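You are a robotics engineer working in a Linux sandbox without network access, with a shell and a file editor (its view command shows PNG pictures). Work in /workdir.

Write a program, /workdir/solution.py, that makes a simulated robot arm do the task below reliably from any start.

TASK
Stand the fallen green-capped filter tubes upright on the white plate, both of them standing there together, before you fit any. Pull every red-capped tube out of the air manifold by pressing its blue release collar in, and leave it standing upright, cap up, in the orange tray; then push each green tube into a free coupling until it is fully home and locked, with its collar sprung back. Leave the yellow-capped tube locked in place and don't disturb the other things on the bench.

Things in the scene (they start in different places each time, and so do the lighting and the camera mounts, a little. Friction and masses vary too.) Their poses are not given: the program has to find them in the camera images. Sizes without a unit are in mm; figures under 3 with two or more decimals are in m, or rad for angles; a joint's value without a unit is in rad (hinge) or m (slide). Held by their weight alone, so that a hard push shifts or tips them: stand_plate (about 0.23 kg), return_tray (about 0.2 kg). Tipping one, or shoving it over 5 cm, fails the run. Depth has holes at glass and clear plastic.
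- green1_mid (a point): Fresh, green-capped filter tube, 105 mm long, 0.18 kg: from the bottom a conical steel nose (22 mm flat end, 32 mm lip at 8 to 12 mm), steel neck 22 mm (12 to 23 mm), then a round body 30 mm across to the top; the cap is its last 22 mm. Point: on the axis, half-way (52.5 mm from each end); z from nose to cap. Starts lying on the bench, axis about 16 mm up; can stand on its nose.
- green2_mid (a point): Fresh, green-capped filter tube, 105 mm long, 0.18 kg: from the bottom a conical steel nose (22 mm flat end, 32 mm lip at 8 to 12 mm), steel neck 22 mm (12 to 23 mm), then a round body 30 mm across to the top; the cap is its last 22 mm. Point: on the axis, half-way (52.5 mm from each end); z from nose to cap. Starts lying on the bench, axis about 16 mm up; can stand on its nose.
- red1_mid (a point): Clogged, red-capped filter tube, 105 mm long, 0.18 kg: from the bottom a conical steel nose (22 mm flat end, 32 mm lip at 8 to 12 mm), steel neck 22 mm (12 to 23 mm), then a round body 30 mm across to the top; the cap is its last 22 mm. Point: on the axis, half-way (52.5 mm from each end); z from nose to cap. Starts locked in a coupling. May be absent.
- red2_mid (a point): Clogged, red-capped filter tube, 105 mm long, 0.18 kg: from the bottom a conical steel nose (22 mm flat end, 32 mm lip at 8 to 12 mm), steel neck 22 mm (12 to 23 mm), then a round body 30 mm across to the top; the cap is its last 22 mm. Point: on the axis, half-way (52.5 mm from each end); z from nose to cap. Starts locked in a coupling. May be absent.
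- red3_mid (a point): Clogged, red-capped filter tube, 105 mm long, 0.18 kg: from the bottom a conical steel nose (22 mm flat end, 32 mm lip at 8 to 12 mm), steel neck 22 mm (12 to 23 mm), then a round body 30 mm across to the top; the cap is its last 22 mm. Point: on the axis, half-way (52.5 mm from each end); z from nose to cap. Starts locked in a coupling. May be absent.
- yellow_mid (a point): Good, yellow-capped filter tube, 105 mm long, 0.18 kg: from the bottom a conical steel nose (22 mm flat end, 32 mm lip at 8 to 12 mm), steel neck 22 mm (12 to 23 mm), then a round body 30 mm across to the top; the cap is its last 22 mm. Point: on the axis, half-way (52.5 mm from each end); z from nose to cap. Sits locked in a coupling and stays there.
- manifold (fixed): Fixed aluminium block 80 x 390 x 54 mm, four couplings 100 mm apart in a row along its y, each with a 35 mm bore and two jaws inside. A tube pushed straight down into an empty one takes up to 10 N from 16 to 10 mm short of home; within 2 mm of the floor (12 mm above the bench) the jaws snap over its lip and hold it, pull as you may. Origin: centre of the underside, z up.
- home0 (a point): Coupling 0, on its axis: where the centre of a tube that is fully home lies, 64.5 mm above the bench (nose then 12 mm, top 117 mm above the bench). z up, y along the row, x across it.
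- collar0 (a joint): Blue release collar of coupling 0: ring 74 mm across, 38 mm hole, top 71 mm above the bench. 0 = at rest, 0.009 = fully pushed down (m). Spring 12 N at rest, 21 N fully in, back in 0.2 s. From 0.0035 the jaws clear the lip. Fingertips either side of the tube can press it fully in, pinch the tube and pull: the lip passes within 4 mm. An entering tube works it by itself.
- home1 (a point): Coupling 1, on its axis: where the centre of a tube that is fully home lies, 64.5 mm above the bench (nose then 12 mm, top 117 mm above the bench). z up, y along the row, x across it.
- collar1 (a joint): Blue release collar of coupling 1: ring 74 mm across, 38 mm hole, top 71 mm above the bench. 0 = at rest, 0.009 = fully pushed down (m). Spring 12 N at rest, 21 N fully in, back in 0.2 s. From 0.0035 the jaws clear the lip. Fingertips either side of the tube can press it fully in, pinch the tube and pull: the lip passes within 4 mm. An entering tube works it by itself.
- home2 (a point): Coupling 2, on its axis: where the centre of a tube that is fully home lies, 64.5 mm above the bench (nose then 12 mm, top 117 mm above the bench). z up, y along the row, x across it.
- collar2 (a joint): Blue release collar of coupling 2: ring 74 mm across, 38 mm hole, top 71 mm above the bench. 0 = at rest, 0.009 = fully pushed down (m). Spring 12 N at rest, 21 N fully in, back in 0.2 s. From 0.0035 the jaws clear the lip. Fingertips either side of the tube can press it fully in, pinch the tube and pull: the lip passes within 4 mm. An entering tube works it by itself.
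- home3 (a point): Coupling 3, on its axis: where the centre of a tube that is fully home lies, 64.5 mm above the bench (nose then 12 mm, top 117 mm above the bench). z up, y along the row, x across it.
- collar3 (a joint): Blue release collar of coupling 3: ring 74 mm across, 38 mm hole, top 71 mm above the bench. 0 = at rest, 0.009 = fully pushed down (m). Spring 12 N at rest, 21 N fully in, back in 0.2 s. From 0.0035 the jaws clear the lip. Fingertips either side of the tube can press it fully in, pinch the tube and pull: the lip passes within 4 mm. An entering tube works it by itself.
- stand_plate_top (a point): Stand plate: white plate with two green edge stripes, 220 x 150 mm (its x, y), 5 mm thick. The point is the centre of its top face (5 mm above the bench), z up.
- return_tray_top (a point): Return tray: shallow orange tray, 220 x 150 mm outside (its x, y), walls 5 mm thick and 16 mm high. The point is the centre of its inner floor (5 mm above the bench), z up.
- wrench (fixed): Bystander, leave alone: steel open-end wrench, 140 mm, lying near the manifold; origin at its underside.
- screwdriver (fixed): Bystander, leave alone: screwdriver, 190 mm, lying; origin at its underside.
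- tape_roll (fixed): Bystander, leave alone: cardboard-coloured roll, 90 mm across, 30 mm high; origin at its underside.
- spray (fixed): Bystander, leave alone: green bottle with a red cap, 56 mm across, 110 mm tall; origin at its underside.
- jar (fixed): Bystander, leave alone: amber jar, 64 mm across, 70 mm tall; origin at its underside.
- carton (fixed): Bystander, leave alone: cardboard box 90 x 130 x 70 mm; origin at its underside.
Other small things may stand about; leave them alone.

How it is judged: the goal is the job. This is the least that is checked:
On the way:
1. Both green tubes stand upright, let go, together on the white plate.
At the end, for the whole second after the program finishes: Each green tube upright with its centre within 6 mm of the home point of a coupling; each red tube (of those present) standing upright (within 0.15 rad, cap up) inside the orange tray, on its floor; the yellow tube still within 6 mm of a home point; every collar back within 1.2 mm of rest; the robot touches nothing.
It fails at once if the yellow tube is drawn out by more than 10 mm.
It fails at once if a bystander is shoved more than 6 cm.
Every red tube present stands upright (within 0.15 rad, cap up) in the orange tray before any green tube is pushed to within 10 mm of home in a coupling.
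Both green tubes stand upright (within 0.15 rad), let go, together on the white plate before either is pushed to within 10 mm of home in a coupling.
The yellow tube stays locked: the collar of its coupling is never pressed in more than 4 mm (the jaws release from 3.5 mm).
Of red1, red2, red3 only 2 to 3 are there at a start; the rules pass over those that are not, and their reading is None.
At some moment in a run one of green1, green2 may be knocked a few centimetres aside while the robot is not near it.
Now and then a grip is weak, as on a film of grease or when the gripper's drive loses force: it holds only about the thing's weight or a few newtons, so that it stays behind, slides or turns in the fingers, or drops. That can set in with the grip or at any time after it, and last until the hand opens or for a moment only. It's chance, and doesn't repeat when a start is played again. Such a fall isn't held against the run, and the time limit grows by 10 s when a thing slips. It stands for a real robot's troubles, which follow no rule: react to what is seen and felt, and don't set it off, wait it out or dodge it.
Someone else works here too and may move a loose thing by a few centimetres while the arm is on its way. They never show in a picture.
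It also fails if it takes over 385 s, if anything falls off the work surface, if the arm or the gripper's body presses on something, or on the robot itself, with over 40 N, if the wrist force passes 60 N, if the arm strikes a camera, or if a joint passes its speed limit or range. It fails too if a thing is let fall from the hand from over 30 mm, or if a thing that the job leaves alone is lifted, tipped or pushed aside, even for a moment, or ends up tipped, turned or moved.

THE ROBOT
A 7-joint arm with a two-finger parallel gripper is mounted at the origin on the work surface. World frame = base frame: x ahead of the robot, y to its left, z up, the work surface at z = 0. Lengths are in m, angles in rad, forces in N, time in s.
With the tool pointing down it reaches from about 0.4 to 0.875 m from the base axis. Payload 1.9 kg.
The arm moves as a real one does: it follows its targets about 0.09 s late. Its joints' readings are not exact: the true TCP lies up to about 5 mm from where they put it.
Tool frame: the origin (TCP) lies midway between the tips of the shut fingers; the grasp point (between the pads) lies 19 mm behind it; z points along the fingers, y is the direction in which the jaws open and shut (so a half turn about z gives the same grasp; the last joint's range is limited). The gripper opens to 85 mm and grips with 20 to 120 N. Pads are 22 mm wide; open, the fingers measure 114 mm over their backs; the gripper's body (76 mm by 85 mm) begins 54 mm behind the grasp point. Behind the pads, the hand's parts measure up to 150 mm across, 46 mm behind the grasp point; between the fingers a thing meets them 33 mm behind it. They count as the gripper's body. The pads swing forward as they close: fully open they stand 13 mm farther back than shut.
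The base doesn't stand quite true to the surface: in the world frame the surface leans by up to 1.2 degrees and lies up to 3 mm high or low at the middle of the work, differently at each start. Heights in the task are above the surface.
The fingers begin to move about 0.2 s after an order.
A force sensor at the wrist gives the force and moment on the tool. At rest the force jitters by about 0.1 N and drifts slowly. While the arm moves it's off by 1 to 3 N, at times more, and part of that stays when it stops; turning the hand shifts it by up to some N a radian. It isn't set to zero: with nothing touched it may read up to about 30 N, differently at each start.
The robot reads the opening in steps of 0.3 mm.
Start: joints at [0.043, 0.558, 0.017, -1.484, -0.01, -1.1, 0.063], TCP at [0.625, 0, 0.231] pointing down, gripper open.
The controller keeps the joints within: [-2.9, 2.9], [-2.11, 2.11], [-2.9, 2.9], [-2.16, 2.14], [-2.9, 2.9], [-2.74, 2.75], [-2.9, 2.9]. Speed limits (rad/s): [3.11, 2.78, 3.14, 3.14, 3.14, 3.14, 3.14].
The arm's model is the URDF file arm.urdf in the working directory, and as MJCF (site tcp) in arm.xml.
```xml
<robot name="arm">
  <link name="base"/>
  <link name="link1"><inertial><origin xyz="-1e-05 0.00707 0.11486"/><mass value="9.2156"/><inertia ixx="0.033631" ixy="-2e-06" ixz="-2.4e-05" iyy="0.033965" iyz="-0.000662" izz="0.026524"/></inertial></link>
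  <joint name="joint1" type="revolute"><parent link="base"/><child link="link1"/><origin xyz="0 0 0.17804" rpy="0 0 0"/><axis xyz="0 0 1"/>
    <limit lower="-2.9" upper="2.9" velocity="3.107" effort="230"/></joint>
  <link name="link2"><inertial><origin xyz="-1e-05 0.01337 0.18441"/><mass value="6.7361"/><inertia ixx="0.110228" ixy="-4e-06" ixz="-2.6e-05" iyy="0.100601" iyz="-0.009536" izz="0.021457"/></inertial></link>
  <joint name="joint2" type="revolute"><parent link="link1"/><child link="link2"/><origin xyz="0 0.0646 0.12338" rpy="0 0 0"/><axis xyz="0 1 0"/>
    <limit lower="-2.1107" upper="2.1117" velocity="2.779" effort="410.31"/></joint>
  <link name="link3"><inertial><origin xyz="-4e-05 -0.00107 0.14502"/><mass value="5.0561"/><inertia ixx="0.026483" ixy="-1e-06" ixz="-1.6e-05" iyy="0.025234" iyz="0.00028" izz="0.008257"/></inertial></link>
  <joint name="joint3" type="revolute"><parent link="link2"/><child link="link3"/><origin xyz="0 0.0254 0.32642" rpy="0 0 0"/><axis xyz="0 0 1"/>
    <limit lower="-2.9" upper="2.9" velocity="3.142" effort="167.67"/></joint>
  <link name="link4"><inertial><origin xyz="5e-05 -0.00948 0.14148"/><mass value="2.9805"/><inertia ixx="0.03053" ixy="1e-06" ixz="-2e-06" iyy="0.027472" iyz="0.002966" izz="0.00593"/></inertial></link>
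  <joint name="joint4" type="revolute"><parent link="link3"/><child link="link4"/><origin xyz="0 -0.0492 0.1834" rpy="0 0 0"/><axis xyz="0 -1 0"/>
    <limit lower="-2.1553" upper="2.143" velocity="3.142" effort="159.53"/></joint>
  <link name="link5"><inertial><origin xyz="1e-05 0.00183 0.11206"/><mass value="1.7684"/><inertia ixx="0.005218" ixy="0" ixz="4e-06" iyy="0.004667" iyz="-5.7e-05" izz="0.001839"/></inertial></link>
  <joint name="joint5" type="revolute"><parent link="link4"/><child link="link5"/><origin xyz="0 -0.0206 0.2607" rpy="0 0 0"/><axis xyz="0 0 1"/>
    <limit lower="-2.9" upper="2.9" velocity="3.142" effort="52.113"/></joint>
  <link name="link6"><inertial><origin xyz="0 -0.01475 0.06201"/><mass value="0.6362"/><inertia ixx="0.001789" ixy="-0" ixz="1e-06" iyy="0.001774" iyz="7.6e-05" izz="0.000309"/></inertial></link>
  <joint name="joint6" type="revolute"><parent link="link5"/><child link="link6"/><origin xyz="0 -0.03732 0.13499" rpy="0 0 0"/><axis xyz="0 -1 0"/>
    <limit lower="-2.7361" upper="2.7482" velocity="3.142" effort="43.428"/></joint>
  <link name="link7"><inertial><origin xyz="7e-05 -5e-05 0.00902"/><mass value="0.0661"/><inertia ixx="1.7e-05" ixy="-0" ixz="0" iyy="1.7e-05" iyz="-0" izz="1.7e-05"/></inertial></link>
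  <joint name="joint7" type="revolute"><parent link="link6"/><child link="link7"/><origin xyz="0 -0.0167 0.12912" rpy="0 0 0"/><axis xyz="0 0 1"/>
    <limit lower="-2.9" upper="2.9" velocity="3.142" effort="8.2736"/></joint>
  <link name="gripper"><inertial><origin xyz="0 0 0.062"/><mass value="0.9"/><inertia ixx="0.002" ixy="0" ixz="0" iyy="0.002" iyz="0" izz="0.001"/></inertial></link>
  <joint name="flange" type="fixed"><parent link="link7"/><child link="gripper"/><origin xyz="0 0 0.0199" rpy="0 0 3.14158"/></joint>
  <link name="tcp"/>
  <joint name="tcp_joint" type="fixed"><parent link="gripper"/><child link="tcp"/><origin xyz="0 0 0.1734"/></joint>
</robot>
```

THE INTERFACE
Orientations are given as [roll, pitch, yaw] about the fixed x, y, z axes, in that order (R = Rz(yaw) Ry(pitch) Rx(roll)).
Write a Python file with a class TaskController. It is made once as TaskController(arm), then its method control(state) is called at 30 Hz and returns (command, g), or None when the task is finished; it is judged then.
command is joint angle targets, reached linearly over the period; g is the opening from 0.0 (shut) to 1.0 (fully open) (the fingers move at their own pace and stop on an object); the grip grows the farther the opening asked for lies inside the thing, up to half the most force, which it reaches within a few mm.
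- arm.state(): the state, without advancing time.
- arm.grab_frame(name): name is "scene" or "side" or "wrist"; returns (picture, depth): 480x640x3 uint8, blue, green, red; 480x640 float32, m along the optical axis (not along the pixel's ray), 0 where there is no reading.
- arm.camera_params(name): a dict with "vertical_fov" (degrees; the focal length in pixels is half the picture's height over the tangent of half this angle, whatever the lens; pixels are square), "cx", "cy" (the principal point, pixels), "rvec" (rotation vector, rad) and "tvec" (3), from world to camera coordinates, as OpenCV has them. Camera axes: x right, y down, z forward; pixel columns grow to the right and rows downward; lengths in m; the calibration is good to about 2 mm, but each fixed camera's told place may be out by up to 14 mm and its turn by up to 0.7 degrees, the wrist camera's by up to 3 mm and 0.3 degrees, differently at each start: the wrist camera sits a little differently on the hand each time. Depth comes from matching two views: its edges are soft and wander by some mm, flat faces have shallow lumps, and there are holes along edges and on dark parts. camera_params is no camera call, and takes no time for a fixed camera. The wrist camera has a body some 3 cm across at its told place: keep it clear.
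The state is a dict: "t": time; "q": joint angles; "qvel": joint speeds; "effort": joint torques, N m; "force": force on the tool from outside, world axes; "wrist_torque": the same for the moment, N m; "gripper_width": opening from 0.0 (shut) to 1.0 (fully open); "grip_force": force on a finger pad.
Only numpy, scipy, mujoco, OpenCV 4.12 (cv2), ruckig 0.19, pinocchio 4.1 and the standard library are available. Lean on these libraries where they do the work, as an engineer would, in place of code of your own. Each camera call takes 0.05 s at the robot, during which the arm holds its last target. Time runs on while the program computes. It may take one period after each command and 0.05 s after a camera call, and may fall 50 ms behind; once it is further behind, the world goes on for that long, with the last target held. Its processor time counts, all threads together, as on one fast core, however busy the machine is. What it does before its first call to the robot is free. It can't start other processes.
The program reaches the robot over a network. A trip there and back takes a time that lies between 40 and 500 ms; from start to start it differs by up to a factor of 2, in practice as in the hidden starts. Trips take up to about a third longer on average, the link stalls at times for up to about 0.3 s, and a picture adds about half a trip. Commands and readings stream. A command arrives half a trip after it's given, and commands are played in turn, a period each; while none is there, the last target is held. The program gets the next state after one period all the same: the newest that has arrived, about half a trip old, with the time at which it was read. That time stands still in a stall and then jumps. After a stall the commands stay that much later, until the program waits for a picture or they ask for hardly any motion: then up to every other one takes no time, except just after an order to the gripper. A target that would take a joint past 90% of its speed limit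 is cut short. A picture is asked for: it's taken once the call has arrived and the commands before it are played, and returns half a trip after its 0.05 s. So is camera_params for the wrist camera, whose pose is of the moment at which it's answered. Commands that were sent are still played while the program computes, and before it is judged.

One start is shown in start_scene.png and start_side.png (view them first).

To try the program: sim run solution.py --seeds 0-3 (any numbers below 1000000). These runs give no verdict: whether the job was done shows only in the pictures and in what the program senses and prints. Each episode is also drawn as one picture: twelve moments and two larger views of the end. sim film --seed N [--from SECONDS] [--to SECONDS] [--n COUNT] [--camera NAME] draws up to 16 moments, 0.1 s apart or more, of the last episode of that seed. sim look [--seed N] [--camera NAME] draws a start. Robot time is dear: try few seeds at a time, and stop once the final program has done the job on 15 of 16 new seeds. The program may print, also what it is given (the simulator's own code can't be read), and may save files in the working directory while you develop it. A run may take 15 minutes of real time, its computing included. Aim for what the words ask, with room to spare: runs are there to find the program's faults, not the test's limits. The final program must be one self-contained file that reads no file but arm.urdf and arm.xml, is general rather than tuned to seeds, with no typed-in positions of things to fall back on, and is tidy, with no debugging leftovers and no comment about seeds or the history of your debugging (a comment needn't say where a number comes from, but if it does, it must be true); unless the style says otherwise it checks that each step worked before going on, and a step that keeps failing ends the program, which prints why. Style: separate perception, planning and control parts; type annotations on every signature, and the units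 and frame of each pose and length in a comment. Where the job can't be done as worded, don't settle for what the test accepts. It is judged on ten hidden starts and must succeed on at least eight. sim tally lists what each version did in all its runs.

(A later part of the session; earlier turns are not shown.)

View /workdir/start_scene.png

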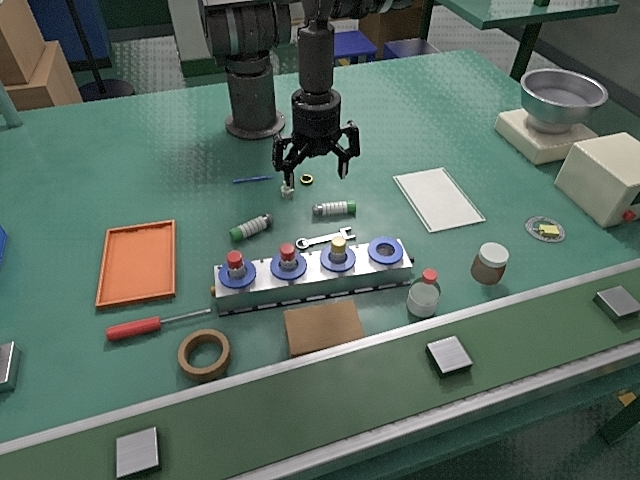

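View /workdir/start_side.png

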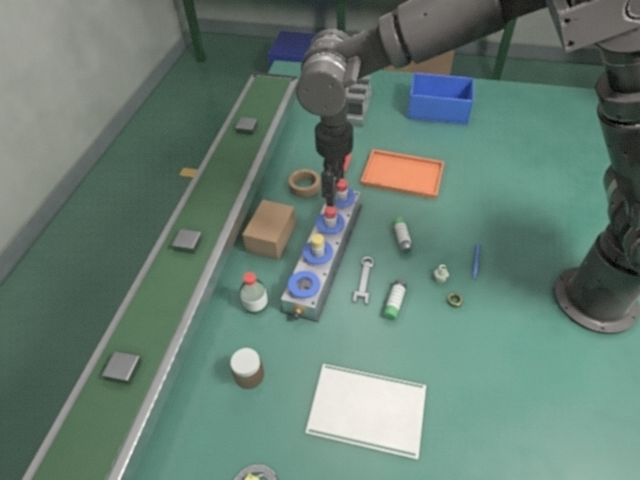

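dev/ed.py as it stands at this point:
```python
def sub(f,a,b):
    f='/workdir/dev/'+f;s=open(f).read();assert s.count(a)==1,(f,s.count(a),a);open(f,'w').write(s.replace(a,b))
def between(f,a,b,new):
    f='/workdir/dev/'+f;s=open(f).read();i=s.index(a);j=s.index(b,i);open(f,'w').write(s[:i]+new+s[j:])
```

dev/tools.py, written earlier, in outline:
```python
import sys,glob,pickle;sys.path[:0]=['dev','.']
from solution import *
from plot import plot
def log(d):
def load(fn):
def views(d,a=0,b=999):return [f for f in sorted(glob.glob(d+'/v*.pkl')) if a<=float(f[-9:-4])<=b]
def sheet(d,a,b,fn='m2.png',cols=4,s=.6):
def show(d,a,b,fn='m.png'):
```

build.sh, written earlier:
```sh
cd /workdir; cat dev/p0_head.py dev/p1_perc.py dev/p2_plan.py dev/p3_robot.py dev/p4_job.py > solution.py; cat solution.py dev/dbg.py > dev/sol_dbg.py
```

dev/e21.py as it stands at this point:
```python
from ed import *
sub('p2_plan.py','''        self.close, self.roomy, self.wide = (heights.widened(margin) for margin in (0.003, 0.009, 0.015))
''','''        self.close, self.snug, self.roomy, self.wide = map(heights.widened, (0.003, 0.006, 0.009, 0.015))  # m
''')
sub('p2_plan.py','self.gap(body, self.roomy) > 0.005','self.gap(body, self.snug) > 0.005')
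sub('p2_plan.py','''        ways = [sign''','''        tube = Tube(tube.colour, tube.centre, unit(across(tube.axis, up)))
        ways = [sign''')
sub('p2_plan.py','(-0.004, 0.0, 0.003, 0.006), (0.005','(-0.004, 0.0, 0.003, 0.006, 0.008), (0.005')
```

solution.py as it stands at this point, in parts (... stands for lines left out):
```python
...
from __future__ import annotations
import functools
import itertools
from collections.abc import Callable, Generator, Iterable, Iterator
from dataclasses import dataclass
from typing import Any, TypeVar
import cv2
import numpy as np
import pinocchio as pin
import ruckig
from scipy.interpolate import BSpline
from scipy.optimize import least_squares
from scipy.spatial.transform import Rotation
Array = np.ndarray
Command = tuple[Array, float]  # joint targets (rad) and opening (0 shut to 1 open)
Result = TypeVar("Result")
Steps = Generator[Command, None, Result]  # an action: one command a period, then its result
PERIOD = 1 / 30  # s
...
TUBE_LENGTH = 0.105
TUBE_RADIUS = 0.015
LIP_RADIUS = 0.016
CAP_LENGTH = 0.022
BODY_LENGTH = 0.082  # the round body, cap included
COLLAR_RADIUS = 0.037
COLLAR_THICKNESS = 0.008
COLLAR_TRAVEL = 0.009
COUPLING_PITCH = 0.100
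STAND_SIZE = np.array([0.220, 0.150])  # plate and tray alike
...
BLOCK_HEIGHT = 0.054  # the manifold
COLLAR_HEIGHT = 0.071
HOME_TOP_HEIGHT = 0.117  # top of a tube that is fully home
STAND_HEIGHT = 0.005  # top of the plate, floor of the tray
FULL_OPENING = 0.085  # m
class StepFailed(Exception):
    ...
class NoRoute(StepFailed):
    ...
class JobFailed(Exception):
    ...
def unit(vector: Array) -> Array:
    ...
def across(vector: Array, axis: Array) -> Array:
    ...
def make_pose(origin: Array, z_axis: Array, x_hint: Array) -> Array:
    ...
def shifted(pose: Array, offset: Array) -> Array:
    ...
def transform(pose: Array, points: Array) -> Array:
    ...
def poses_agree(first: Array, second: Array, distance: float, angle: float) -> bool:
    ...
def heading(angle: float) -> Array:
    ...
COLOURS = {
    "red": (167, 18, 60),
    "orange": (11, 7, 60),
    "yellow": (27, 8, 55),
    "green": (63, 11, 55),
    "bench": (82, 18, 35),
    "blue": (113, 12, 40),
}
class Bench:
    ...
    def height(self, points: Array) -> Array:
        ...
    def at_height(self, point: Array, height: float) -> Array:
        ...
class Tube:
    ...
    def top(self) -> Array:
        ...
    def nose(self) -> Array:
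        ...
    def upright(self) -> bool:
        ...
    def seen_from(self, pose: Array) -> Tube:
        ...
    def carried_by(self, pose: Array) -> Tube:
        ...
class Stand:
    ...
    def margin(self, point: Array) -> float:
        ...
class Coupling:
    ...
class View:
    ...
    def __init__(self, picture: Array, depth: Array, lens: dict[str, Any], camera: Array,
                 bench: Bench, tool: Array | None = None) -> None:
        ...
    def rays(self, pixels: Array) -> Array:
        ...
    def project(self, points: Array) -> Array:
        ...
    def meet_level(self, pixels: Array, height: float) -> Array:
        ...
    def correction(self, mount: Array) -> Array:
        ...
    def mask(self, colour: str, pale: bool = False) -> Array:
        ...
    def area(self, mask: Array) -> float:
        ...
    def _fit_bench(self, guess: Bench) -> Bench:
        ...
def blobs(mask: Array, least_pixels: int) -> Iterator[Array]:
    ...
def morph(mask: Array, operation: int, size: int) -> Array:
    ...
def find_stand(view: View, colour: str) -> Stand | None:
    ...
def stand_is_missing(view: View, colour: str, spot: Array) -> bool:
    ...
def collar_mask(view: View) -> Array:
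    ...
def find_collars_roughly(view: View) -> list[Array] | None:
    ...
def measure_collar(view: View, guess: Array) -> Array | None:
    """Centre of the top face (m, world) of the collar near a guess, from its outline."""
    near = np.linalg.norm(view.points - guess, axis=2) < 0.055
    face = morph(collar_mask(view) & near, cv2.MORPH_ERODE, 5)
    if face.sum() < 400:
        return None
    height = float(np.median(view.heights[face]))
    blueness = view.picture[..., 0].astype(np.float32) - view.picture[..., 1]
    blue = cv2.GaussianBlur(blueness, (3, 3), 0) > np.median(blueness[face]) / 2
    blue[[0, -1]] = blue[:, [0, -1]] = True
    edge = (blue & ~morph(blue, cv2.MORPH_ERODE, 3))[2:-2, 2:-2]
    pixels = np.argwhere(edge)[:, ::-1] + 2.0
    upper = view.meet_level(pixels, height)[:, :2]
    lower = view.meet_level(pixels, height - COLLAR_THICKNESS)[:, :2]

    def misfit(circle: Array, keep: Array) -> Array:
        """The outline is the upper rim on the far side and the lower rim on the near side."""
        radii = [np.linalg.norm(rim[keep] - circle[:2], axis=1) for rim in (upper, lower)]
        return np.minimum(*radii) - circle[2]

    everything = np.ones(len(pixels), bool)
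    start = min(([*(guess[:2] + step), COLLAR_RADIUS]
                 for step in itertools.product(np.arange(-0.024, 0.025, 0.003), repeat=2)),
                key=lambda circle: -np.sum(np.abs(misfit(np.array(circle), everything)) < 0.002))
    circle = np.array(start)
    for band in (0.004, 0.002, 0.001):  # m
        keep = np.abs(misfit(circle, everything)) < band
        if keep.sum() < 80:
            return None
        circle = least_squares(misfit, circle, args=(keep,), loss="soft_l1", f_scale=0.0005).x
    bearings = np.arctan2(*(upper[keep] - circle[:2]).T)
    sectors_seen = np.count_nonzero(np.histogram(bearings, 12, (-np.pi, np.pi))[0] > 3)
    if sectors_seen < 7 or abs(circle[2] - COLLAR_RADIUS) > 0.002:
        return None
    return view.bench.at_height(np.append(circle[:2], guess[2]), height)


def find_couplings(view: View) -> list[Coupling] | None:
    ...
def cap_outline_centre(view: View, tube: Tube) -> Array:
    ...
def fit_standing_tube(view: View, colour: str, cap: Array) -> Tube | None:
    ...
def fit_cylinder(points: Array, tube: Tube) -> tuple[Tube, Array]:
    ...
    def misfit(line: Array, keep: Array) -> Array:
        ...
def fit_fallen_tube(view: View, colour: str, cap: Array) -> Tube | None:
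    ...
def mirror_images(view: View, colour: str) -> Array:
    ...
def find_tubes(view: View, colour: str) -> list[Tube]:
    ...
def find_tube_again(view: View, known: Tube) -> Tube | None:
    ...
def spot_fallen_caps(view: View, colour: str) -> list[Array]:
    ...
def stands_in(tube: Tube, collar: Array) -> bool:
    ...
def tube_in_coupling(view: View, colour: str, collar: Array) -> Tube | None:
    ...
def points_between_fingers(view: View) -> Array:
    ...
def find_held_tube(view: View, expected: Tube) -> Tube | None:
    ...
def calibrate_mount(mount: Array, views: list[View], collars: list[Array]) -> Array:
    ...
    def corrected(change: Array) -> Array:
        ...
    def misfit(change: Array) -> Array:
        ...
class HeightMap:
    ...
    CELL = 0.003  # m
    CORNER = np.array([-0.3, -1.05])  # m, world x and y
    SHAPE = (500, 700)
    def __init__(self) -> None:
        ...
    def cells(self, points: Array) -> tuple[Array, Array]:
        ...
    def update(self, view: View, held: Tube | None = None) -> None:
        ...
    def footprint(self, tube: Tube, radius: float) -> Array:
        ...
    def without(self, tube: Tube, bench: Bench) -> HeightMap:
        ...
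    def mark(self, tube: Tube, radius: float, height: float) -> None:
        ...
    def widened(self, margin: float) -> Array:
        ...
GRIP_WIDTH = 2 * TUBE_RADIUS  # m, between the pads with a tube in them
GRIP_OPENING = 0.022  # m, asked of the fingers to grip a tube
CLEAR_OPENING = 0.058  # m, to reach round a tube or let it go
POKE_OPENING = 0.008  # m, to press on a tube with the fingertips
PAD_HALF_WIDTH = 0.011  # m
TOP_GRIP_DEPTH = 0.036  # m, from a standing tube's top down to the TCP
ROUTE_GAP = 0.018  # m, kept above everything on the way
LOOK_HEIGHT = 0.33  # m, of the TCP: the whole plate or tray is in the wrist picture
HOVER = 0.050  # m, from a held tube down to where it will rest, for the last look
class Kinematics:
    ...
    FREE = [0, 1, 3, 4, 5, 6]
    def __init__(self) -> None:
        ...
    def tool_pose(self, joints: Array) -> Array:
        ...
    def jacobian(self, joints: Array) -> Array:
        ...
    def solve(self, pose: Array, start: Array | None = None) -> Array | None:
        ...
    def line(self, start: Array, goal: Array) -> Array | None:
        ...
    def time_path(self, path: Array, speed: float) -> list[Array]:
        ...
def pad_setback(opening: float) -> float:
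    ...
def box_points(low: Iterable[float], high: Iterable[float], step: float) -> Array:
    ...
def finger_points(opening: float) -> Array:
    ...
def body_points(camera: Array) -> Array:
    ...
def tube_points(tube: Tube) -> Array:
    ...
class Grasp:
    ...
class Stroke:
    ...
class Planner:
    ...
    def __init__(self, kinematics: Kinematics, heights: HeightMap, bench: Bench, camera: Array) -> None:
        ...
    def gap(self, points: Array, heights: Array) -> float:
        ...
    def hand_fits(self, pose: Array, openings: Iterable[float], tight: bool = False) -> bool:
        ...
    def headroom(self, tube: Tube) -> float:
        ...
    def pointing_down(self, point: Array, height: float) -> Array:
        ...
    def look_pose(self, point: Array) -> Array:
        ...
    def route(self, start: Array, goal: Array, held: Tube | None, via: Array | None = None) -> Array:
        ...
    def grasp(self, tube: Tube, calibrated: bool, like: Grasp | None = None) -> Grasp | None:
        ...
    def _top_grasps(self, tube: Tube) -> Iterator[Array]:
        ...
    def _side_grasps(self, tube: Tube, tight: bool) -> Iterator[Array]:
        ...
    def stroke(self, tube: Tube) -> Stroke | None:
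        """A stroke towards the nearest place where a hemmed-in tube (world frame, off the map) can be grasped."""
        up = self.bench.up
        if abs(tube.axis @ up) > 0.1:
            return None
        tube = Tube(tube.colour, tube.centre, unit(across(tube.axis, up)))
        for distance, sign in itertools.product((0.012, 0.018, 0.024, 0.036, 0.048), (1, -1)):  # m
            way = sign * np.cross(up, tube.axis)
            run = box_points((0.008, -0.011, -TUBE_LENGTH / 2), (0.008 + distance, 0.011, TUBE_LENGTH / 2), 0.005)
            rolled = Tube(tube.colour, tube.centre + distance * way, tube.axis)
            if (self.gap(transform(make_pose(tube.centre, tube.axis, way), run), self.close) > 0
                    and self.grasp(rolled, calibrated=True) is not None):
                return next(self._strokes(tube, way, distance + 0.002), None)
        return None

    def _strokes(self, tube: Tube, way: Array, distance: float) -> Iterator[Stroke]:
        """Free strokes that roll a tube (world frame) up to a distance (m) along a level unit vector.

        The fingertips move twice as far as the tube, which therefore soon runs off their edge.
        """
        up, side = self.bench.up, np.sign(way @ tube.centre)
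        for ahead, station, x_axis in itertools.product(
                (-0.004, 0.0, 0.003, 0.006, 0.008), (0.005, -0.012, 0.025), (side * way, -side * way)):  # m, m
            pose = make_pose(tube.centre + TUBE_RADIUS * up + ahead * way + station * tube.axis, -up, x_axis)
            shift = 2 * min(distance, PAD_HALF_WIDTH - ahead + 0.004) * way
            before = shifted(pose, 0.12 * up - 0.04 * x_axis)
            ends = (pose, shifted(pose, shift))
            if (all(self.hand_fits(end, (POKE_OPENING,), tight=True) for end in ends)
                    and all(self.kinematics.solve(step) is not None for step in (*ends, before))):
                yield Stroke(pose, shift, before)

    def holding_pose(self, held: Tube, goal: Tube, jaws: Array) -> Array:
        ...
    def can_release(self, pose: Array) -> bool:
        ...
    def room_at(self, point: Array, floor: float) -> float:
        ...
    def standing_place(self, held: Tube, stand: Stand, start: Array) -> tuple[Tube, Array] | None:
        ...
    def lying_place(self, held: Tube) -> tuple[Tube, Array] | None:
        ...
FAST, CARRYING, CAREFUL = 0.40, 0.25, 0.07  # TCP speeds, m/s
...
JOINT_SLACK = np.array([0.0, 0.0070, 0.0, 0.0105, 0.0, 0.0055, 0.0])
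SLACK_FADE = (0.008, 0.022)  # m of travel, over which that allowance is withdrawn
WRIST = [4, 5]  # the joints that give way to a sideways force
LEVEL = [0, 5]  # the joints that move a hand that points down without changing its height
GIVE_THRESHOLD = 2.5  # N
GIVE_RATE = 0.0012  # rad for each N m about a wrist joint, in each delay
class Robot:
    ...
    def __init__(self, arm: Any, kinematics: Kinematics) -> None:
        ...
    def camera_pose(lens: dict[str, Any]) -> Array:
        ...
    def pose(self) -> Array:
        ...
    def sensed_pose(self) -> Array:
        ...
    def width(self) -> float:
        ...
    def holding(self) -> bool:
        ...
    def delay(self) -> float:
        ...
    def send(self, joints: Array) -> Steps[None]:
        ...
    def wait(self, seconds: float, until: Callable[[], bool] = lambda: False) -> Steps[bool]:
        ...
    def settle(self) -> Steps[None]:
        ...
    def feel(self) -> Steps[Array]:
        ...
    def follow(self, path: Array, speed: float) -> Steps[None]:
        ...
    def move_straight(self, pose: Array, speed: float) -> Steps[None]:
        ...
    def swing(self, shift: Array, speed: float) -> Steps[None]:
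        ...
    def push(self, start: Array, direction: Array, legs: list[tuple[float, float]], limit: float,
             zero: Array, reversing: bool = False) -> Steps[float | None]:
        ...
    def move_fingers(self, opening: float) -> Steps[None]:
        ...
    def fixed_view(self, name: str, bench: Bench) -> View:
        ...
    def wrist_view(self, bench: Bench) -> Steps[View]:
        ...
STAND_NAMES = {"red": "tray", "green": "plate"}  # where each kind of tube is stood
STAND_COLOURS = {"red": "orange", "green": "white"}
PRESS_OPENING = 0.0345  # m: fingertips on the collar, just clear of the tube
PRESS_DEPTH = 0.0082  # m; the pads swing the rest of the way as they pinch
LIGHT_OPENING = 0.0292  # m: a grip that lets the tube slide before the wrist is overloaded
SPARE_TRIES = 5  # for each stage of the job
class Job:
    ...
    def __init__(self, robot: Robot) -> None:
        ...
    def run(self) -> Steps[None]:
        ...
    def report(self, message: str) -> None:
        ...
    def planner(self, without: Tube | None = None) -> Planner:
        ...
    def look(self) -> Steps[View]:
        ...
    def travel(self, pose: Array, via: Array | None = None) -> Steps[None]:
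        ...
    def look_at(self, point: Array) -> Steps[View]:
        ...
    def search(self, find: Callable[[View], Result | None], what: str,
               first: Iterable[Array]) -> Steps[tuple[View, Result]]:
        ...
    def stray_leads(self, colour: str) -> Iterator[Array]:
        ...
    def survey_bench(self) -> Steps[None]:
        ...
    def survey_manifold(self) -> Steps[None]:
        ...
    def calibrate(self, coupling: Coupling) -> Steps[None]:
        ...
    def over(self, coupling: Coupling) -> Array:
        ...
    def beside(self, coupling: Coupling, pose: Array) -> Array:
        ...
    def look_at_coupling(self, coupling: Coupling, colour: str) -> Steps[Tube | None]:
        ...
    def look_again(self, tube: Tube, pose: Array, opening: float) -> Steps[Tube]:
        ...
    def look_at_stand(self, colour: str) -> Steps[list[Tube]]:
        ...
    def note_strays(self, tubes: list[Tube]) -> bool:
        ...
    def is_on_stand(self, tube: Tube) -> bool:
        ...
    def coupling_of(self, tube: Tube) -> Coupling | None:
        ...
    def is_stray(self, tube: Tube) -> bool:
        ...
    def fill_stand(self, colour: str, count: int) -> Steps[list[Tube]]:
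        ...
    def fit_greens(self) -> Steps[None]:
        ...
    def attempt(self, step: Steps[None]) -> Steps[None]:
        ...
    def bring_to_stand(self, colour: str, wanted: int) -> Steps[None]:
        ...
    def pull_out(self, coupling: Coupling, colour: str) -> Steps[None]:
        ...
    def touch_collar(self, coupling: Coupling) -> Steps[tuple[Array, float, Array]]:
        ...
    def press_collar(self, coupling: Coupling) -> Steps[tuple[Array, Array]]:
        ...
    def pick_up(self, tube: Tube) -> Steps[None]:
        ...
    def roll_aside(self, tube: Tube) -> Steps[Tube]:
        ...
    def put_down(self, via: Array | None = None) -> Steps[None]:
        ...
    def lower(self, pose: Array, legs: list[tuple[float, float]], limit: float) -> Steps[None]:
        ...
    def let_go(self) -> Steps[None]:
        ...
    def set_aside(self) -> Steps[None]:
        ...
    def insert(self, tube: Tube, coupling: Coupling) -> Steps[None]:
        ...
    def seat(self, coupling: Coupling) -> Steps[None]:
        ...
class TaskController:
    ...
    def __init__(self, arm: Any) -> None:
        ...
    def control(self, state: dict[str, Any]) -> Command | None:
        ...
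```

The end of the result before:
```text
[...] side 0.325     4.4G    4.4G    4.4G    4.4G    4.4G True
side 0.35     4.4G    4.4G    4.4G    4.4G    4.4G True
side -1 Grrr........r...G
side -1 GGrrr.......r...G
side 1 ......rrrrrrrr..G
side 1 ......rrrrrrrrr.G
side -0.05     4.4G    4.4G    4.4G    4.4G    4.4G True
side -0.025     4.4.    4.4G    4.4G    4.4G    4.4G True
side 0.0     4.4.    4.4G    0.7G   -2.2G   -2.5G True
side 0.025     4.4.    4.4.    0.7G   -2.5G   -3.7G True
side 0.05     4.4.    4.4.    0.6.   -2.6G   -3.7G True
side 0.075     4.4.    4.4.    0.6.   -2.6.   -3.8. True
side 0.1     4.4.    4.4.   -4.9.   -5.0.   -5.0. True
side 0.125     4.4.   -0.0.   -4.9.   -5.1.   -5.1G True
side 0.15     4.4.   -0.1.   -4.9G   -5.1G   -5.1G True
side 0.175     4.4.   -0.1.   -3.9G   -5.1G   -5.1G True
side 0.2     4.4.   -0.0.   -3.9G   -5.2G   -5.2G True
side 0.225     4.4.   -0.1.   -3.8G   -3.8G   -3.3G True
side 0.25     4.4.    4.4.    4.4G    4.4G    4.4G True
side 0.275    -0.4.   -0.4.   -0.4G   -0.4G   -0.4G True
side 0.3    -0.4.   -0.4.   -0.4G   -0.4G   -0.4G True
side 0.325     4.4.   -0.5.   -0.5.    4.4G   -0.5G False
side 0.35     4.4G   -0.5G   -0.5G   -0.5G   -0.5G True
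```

```bash
cd /workdir && python3 - <<'E'
import sys;sys.path.insert(0,'dev')
from ed import *
sub('p2_plan.py','''            run = box_points((0.008, -0.011, -TUBE_LENGTH / 2), (0.008 + distance, 0.011, TUBE_LENGTH / 2), 0.005)
''','''            run = box_points((0.008, -0.01, -TUBE_LENGTH / 2), (0.008 + distance, 0.01, TUBE_LENGTH / 2), 0.005)
''')
sub('p2_plan.py','0.006, 0.008), (0.005','0.006, 0.008, 0.01), (0.005')
E
sh dev/build.sh; python3 dev/w3.py | grep "side -\?1 "; awk 'length>120' solution.py; md5sum solution.py; sim run solution.py --seeds 104-107 2>&1 | tee data/final_104.txt
```

```text
side -1 Grrr.......rrrrrG
side -1 GGrrr.......rrrrG
side 1 ......rrrrrrrr..G
side 1 ......rrrrrrrrr.G
side -1 Grrr........rrrrG
side -1 GGrrr.......rrrrG
side 1 ......rrrrrrrr..G
side 1 ......rrrrrrrrr.G
6ac647fad526f5a5e4aab2692e53a04b  solution.py
seed 104: ran (220.82 s, 5.06 s of it while the program computed)
  peaks (forces smoothed over 0.04 s; joint_speed as a share of its limit): {'wrist_N': 27.84, 'joint_speed': 0.53}; upsets: ['green1 knocked at 27.2 s']
  printed:
      3.4 s  0 of 2 green tubes stand on the plate
     21.6 s  1 of 2 green tubes stand on the plate
     43.6 s  1 of 2 green tubes stand on the plate
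     60.1 s  trouble: a feeling move is out of reach
     64.7 s  the couplings hold ['red', 'red', 'red', 'yellow']
     79.7 s  1 of 2 green tubes stand on the plate
     96.9 s  2 of 2 green tubes stand on the plate
     99.9 s  0 of 3 red tubes stand on the tray
    123.4 s  1 of 3 red tubes stand on the tray
    147.2 s  2 of 3 red tubes stand on the tray
    172.7 s  3 of 3 red tubes stand on the tray
    175.7 s  2 of 2 green tubes stand on the plate
    195.1 s  green tube 0.2 mm short of home, collar -0.0 mm in
    197.2 s  1 of 1 green tubes stand on the plate
    217.2 s  green tube 0.0 mm short of home, collar -0.1 mm in
    219.4 s  3 of 3 red tubes stand on the tray
    219.4 s  done: red tubes in the tray, green tubes locked
seed 105: ran (222.75 s, 4.76 s of it while the program computed)
  peaks (forces smoothed over 0.04 s; joint_speed as a share of its limit): {'wrist_N': 27.23, 'joint_speed': 0.53}; upsets: ['green1 was moved 29 mm at 27.2 s', 'green1 knocked at 47.2 s']
  printed:
      3.9 s  0 of 2 green tubes stand on the plate
     23.0 s  1 of 2 green tubes stand on the plate
     47.9 s  1 of 2 green tubes stand on the plate
     68.4 s  1 of 2 green tubes stand on the plate
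     90.7 s  2 of 2 green tubes stand on the plate
     93.0 s  the couplings hold ['red', None, 'red', 'yellow']
    109.0 s  0 of 2 red tubes stand on the tray
    138.6 s  1 of 2 red tubes stand on the tray
    168.0 s  2 of 2 red tubes stand on the tray
    171.1 s  2 of 2 green tubes stand on the plate
    193.9 s  green tube -0.6 mm short of home, collar 0.6 mm in
    196.0 s  1 of 1 green tubes stand on the plate
    218.9 s  green tube -0.7 mm short of home, collar 0.4 mm in
    221.3 s  2 of 2 red tubes stand on the tray
    221.3 s  done: red tubes in the tray, green tubes locked
seed 106: ran (43.11 s, 2.17 s of it while the program computed)
  peaks (forces smoothed over 0.04 s; joint_speed as a share of its limit): {'wrist_N': 9.03, 'joint_speed': 0.41}
  printed:
      3.5 s  0 of 2 green tubes stand on the plate
     10.2 s  trouble: no place for the green tube
     41.7 s  giving up: cannot find the manifold
seed 107: ran (251.39 s, 5.41 s of it while the program computed)
  peaks (forces smoothed over 0.04 s; joint_speed as a share of its limit): {'wrist_N': 27.12, 'joint_speed': 0.53}; upsets: ['green1 knocked at 48.0 s']
  printed:
      3.7 s  0 of 2 green tubes stand on the plate
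     23.5 s  0 of 2 green tubes stand on the plate
     44.6 s  1 of 2 green tubes stand on the plate
     63.9 s  1 of 2 green tubes stand on the plate
     73.3 s  trouble: the green tube slipped out of the hand
     75.8 s  the couplings hold ['yellow', 'red', 'red', 'red']
     90.6 s  1 of 2 green tubes stand on the plate
    111.5 s  2 of 2 green tubes stand on the plate
    114.6 s  0 of 3 red tubes stand on the tray
    144.2 s  1 of 3 red tubes stand on the tray
    171.5 s  2 of 3 red tubes stand on the tray
    198.7 s  3 of 3 red tubes stand on the tray
    201.7 s  2 of 2 green tubes stand on the plate
    223.3 s  green tube 0.3 mm short of home, collar -0.1 mm in
    225.5 s  1 of 1 green tubes stand on the plate
    247.7 s  green tube 0.2 mm short of home, collar -0.0 mm in
    249.9 s  3 of 3 red tubes stand on the tray
    249.9 s  done: red tubes in the tray, green tubes locked
seed 104 drawn, picture: /workdir/pics/film_41_104.png
seed 105 drawn, picture: /workdir/pics/film_41_105.png
seed 106 drawn, picture: /workdir/pics/film_41_106.png
seed 107 drawn, picture: /workdir/pics/film_41_107.png
4 run
```

```bash
cd /workdir && cp pics/film_41_106.png f106.png; cp pics/film_41_104.png f104.png; cat dev/sol_dbg.py > dev/sol_short.py; cat >> dev/sol_short.py <<'E'
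_D2=TaskController
class TaskController(_D2):
    def control(s,st):
        if st['t']>66:return None
        return super().control(st)
E
sim run dev/sol_short.py --seeds 104,106 2>&1 | tail -40
```

View /workdir/f106.png

```text
seed 104: ran (67.5 s, 1.63 s of it while the program computed)
  peaks (forces smoothed over 0.04 s; joint_speed as a share of its limit): {'wrist_N': 26.17, 'joint_speed': 0.53}; upsets: ['green1 knocked at 27.2 s']
  printed:
    DIR data/r228988896_30184
      3.4 s  0 of 2 green tubes stand on the plate
          17.8 contact at 2.4 grip 15
     21.6 s  1 of 2 green tubes stand on the plate
          40.0 contact at 6.5 grip 15
     43.9 s  1 of 2 green tubes stand on the plate
          60.9 contact at 0.6 grip 16
     64.9 s  1 of 2 green tubes stand on the plate
seed 106: ran (67.52 s, 2.71 s of it while the program computed)
  peaks (forces smoothed over 0.04 s; joint_speed as a share of its limit): {'wrist_N': 22.71, 'joint_speed': 0.53}; upsets: ['green1 knocked at 54.1 s']
  printed:
    DIR data/r228988887_30185
      3.5 s  0 of 2 green tubes stand on the plate
     10.1 s  trouble: no place for the green tube
     23.2 s  the couplings hold ['red', 'yellow', 'red', None]
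     38.7 s  0 of 2 green tubes stand on the plate
     45.3 s  trouble: no place for the green tube
     55.2 s  0 of 2 green tubes stand on the plate
seed 104 drawn, picture: /workdir/pics/film_43_104.png
seed 106 drawn, picture: /workdir/pics/film_43_106.png
2 run
```

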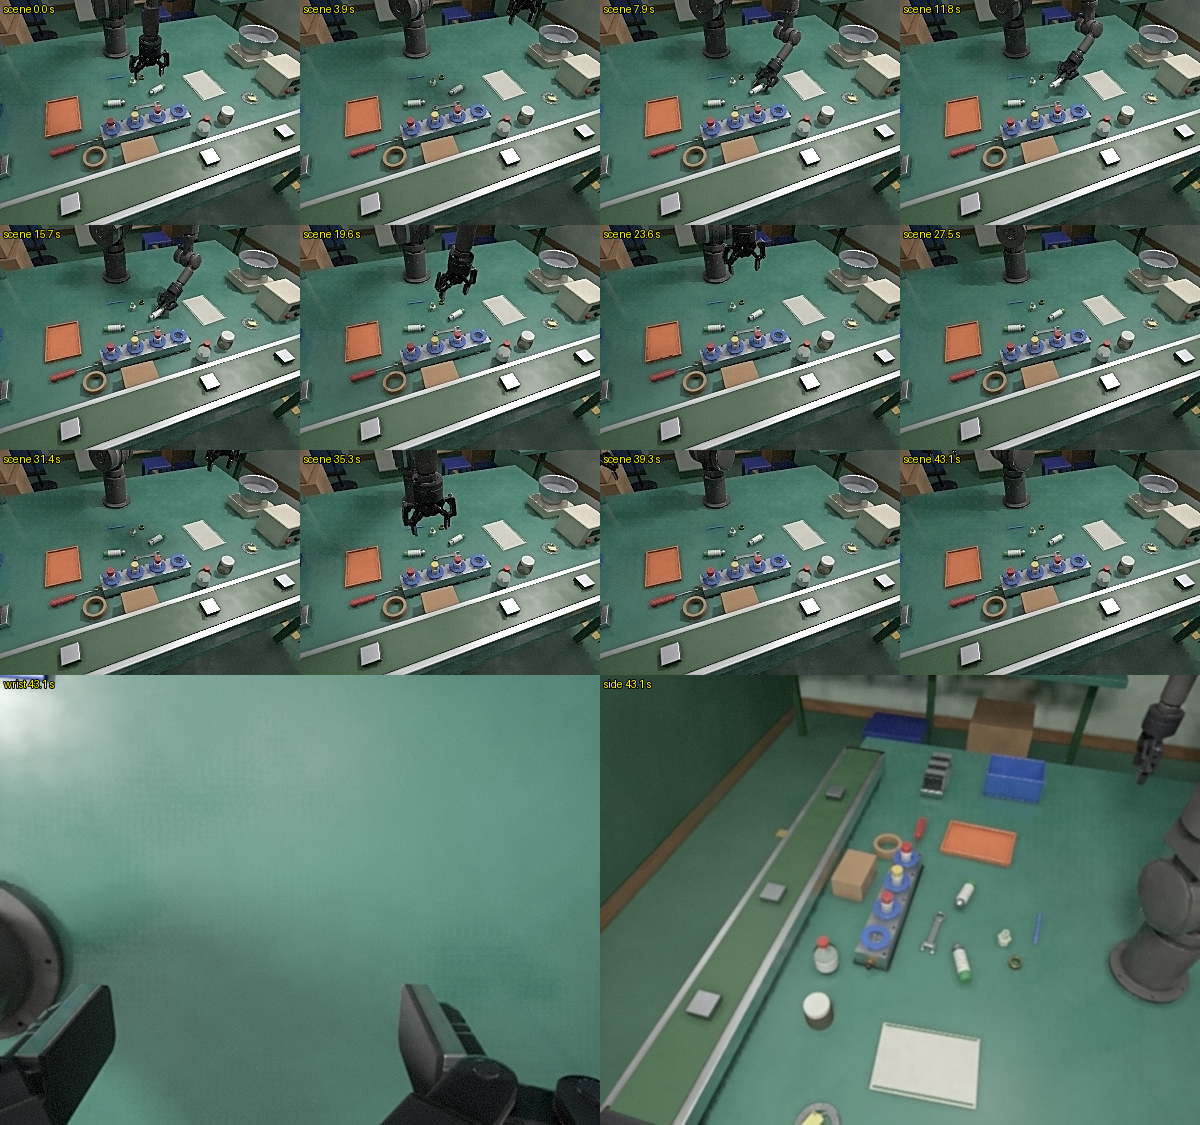

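```bash
cd /workdir && cat > dev/x.py <<'E'
from tools import *
d='data/r228988887_30185';K=Kinematics();m=HeightMap();L=log(d)
sheet(d,0,67,'m2.png',5,.5)
for f in views(d,0,10.2):
    v=load(f);h=v.r['held'] and Tube(**v.r['held'])
    if h:print('exp',h);h=find_held_tube(v,h);print(h)
    m.update(v,h);s=find_stand(v,'white')
    if s:st=s;print(s)
q=[l for l in L if l['t']<10.2][-1]['qc']
P=Planner(K,m,v.bench,np.array([.075,.013,-.143]))
print(P.standing_place(h,st,q),P.lying_place(h))
goal=Tube('green',st.centre+.058*st.along+v.bench.up*.0525,v.bench.up)
for yaw in np.arange(16)*np.pi/8:
    p=P.holding_pose(h,goal,heading(yaw));print(p[:3,2],K.solve(p),P.hand_fits(p,(.03,.058)),P.can_release(p))
for f in views(d,20,24):
    v=load(f);r=find_collars_roughly(v);print(r,[measure_collar(v,g) for g in r or []],find_couplings(v))
E
python3 dev/x.py
```

View /workdir/m2.png

```text
Stand(centre=array([0.491 , 0.3777, 0.0127]), along=array([0.9964, 0.0821, 0.022 ]), sideways=array([-0.0824,  0.9965,  0.0159]))
exp Tube(colour='green', centre=array([-0.0167,  0.    ,  0.0154]), axis=array([ 0.6428, -0.    , -0.766 ]))
Tube(colour='green', centre=array([-0.0202, -0.    , -0.0414]), axis=array([0.7785, 0.    , 0.6276]))
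None None
[-0.0046  0.7666  0.6421] None False False
[-0.3025  0.7074  0.6389] None False False
[-0.555   0.5387  0.6338] None False False
[-0.7238  0.2861  0.6279] None False False
[-0.7831 -0.0118  0.6218] None False False
[-0.7237 -0.3097  0.6167] None False False
[-0.555  -0.5622  0.6132] None False False
[-0.3024 -0.7309  0.6118] None False False
[-0.0046 -0.7902  0.6129] None False False
[ 0.2933 -0.731   0.6162] None False False
[ 0.5459 -0.5623  0.6212] None False False
[ 0.7147 -0.3097  0.6271] None False False
[ 0.7739 -0.0118  0.6332] None False False
[0.7146 0.2861 0.6383] None False False
[0.5458 0.5386 0.6419] None False False
[0.2933 0.7073 0.6432] None False False
[array([ 0.6766, -0.1777,  0.0739]), array([ 0.6763, -0.078 ,  0.0749]), array([0.6765, 0.0241, 0.076 ]), array([0.6752, 0.1232, 0.077 ])] [array([ 0.6793, -0.1757,  0.0733]), array([ 0.6795, -0.0758,  0.0746]), array([0.6792, 0.0232, 0.0756]), None] None
[array([ 0.677 , -0.1786,  0.074 ]), array([ 0.6767, -0.0785,  0.0749]), array([0.6769, 0.0232, 0.0758]), array([0.6742, 0.1217, 0.0767])] [array([ 0.679 , -0.1765,  0.0734]), array([ 0.6791, -0.0766,  0.0745]), array([0.6788, 0.0224, 0.0753]), None] None
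[array([ 0.6788, -0.1761,  0.0749]), array([ 0.6788, -0.0759,  0.076 ]), array([0.6779, 0.0255, 0.077 ]), array([0.6786, 0.1262, 0.0781])] [array([ 0.6796, -0.1737,  0.0743]), array([ 0.6792, -0.0736,  0.0756]), array([0.6787, 0.0256, 0.0766]), array([0.6789, 0.125 , 0.0776])] [Coupling(collar=array([ 0.6796, -0.1737,  0.0743]), holds='red'), Coupling(collar=array([ 0.6792, -0.0736,  0.0756]), holds='yellow'), Coupling(collar=array([0.6787, 0.0256, 0.0766]), holds='red'), Coupling(collar=array([0.6789, 0.125 , 0.0776]), holds=None)]
```

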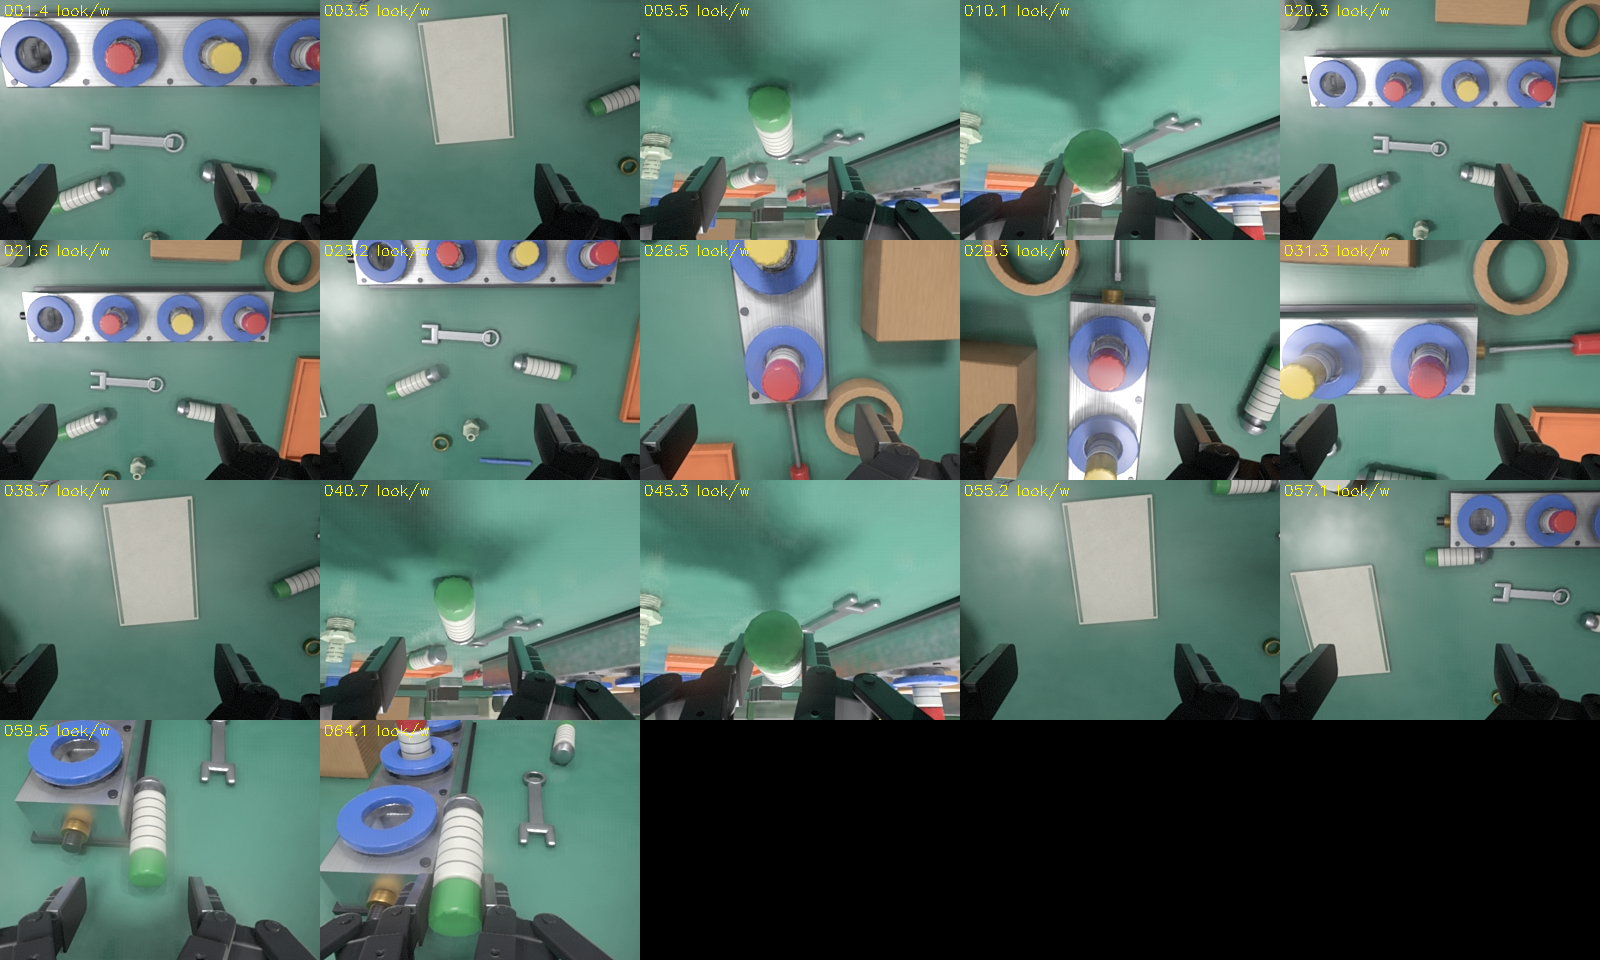

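```bash
cd /workdir && cat > dev/x2.py <<'E'
from tools import *
d='data/r228988887_30185';I=[]
for t in ('010.1','045.3','064.1'):
    v=load(f'{d}/v{t}.pkl');p=points_between_fingers(v);e=Tube(**v.r['held']);print(len(p),e,find_held_tube(v,e))
    im=np.full((480,480,3),255,np.uint8);px=lambda q:(int(240+q[0]*3500),int(240+q[2]*3500))
    for q in p:cv2.circle(im,px(q),1,(int(abs(q[1])*2e4),0,int(255-abs(q[1])*2e4)),-1)
    cv2.line(im,px(e.nose),px(e.top),(0,200,0),1);I.append(im)
J=[]
for t in ('020.3','021.6','001.4'):
    v=load(f'{d}/v{t}.pkl');b=v.picture[...,0].astype(np.float32)-v.picture[...,1]
    g=np.array([.678,.124,.077]);c=v.project(g).astype(int);c[0]=max(c[0],80);sl=np.s_[c[1]-80:c[1]+80,c[0]-80:c[0]+80]
    face=morph(collar_mask(v)&(np.linalg.norm(v.points-g,axis=2)<.055),cv2.MORPH_ERODE,5);blue=cv2.GaussianBlur(b,(3,3),0)>np.median(b[face])/2;print(np.median(b[face]),face.sum())
    im=cv2.resize(v.picture[sl],None,fx=3,fy=3,interpolation=0);e=cv2.resize(blue[sl].astype(np.uint8),None,fx=3,fy=3,interpolation=0)>0;im[e&~morph(e,cv2.MORPH_ERODE,3)]=(0,0,255);J.append(im)
cv2.imwrite('m.png',np.vstack([np.hstack(I),np.hstack(J)]))
import inspect,solution
src=inspect.getsource(measure_collar).replace('    if sectors_seen <','    print("  r",circle[2],sectors_seen,keep.sum(),height)\n    if sectors_seen <');exec(src,solution.__dict__)
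for t in ('020.3','021.6','023.2'):
    v=load(f'{d}/v{t}.pkl');[solution.measure_collar(v,g) for g in find_collars_roughly(v)]
L=log('data/r228988896_30184');print([l for l in L if l['t']<60.9][-1]['qc'],Kinematics().lower,Kinematics().upper)
E
python3 dev/x2.py
```

View /workdir/m.png

```text
527 Tube(colour='green', centre=array([-0.0167,  0.    ,  0.0154]), axis=array([ 0.6428, -0.    , -0.766 ])) Tube(colour='green', centre=array([-0.0202, -0.    , -0.0414]), axis=array([0.7785, 0.    , 0.6276]))
531 Tube(colour='green', centre=array([-0.0167,  0.    ,  0.0186]), axis=array([ 0.6428,  0.    , -0.766 ])) Tube(colour='green', centre=array([-0.0208, -0.    , -0.0384]), axis=array([0.7713, 0.    , 0.6365]))
1660 Tube(colour='green', centre=array([0.0131, 0.    , 0.0258]), axis=array([-0.4695, -0.    , -0.8829])) Tube(colour='green', centre=array([0.012 , 0.    , 0.0252]), axis=array([-0.4637, -0.    , -0.886 ]))
50.0 4229
50.0 4148
50.0 9570
  r 0.035260708440704704 12 330 0.0703396398644267
  r 0.035535420182979276 12 377 0.07062696485443734
  r 0.035295769033497314 12 368 0.07054377689509081
  r 0.034997869603420675 12 364 0.07059627727969373
  r 0.03530692016375948 12 341 0.07034546356055935
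  r 0.03559599758440725 12 372 0.07056081504528146
  r 0.03534382579851349 12 364 0.0704520863524096
  r 0.03498000188579903 12 367 0.07053872545363504
  r 0.03524356188931506 7 236 0.0702829961183615
  r 0.035595145596916754 8 280 0.07058837178172071
  r 0.035283907107783626 10 284 0.07053297522406018
  r 0.035001232002332586 10 289 0.07052683135753846
[ 0.0775  0.6779  0.     -2.1266  0.0285 -0.3378  1.6215] [-2.875  -2.0857 -2.875  -2.1303 -2.875  -2.15   -2.875 ] [ 2.875   2.0867  2.875   2.118   2.875  -0.2     2.875 ]
```

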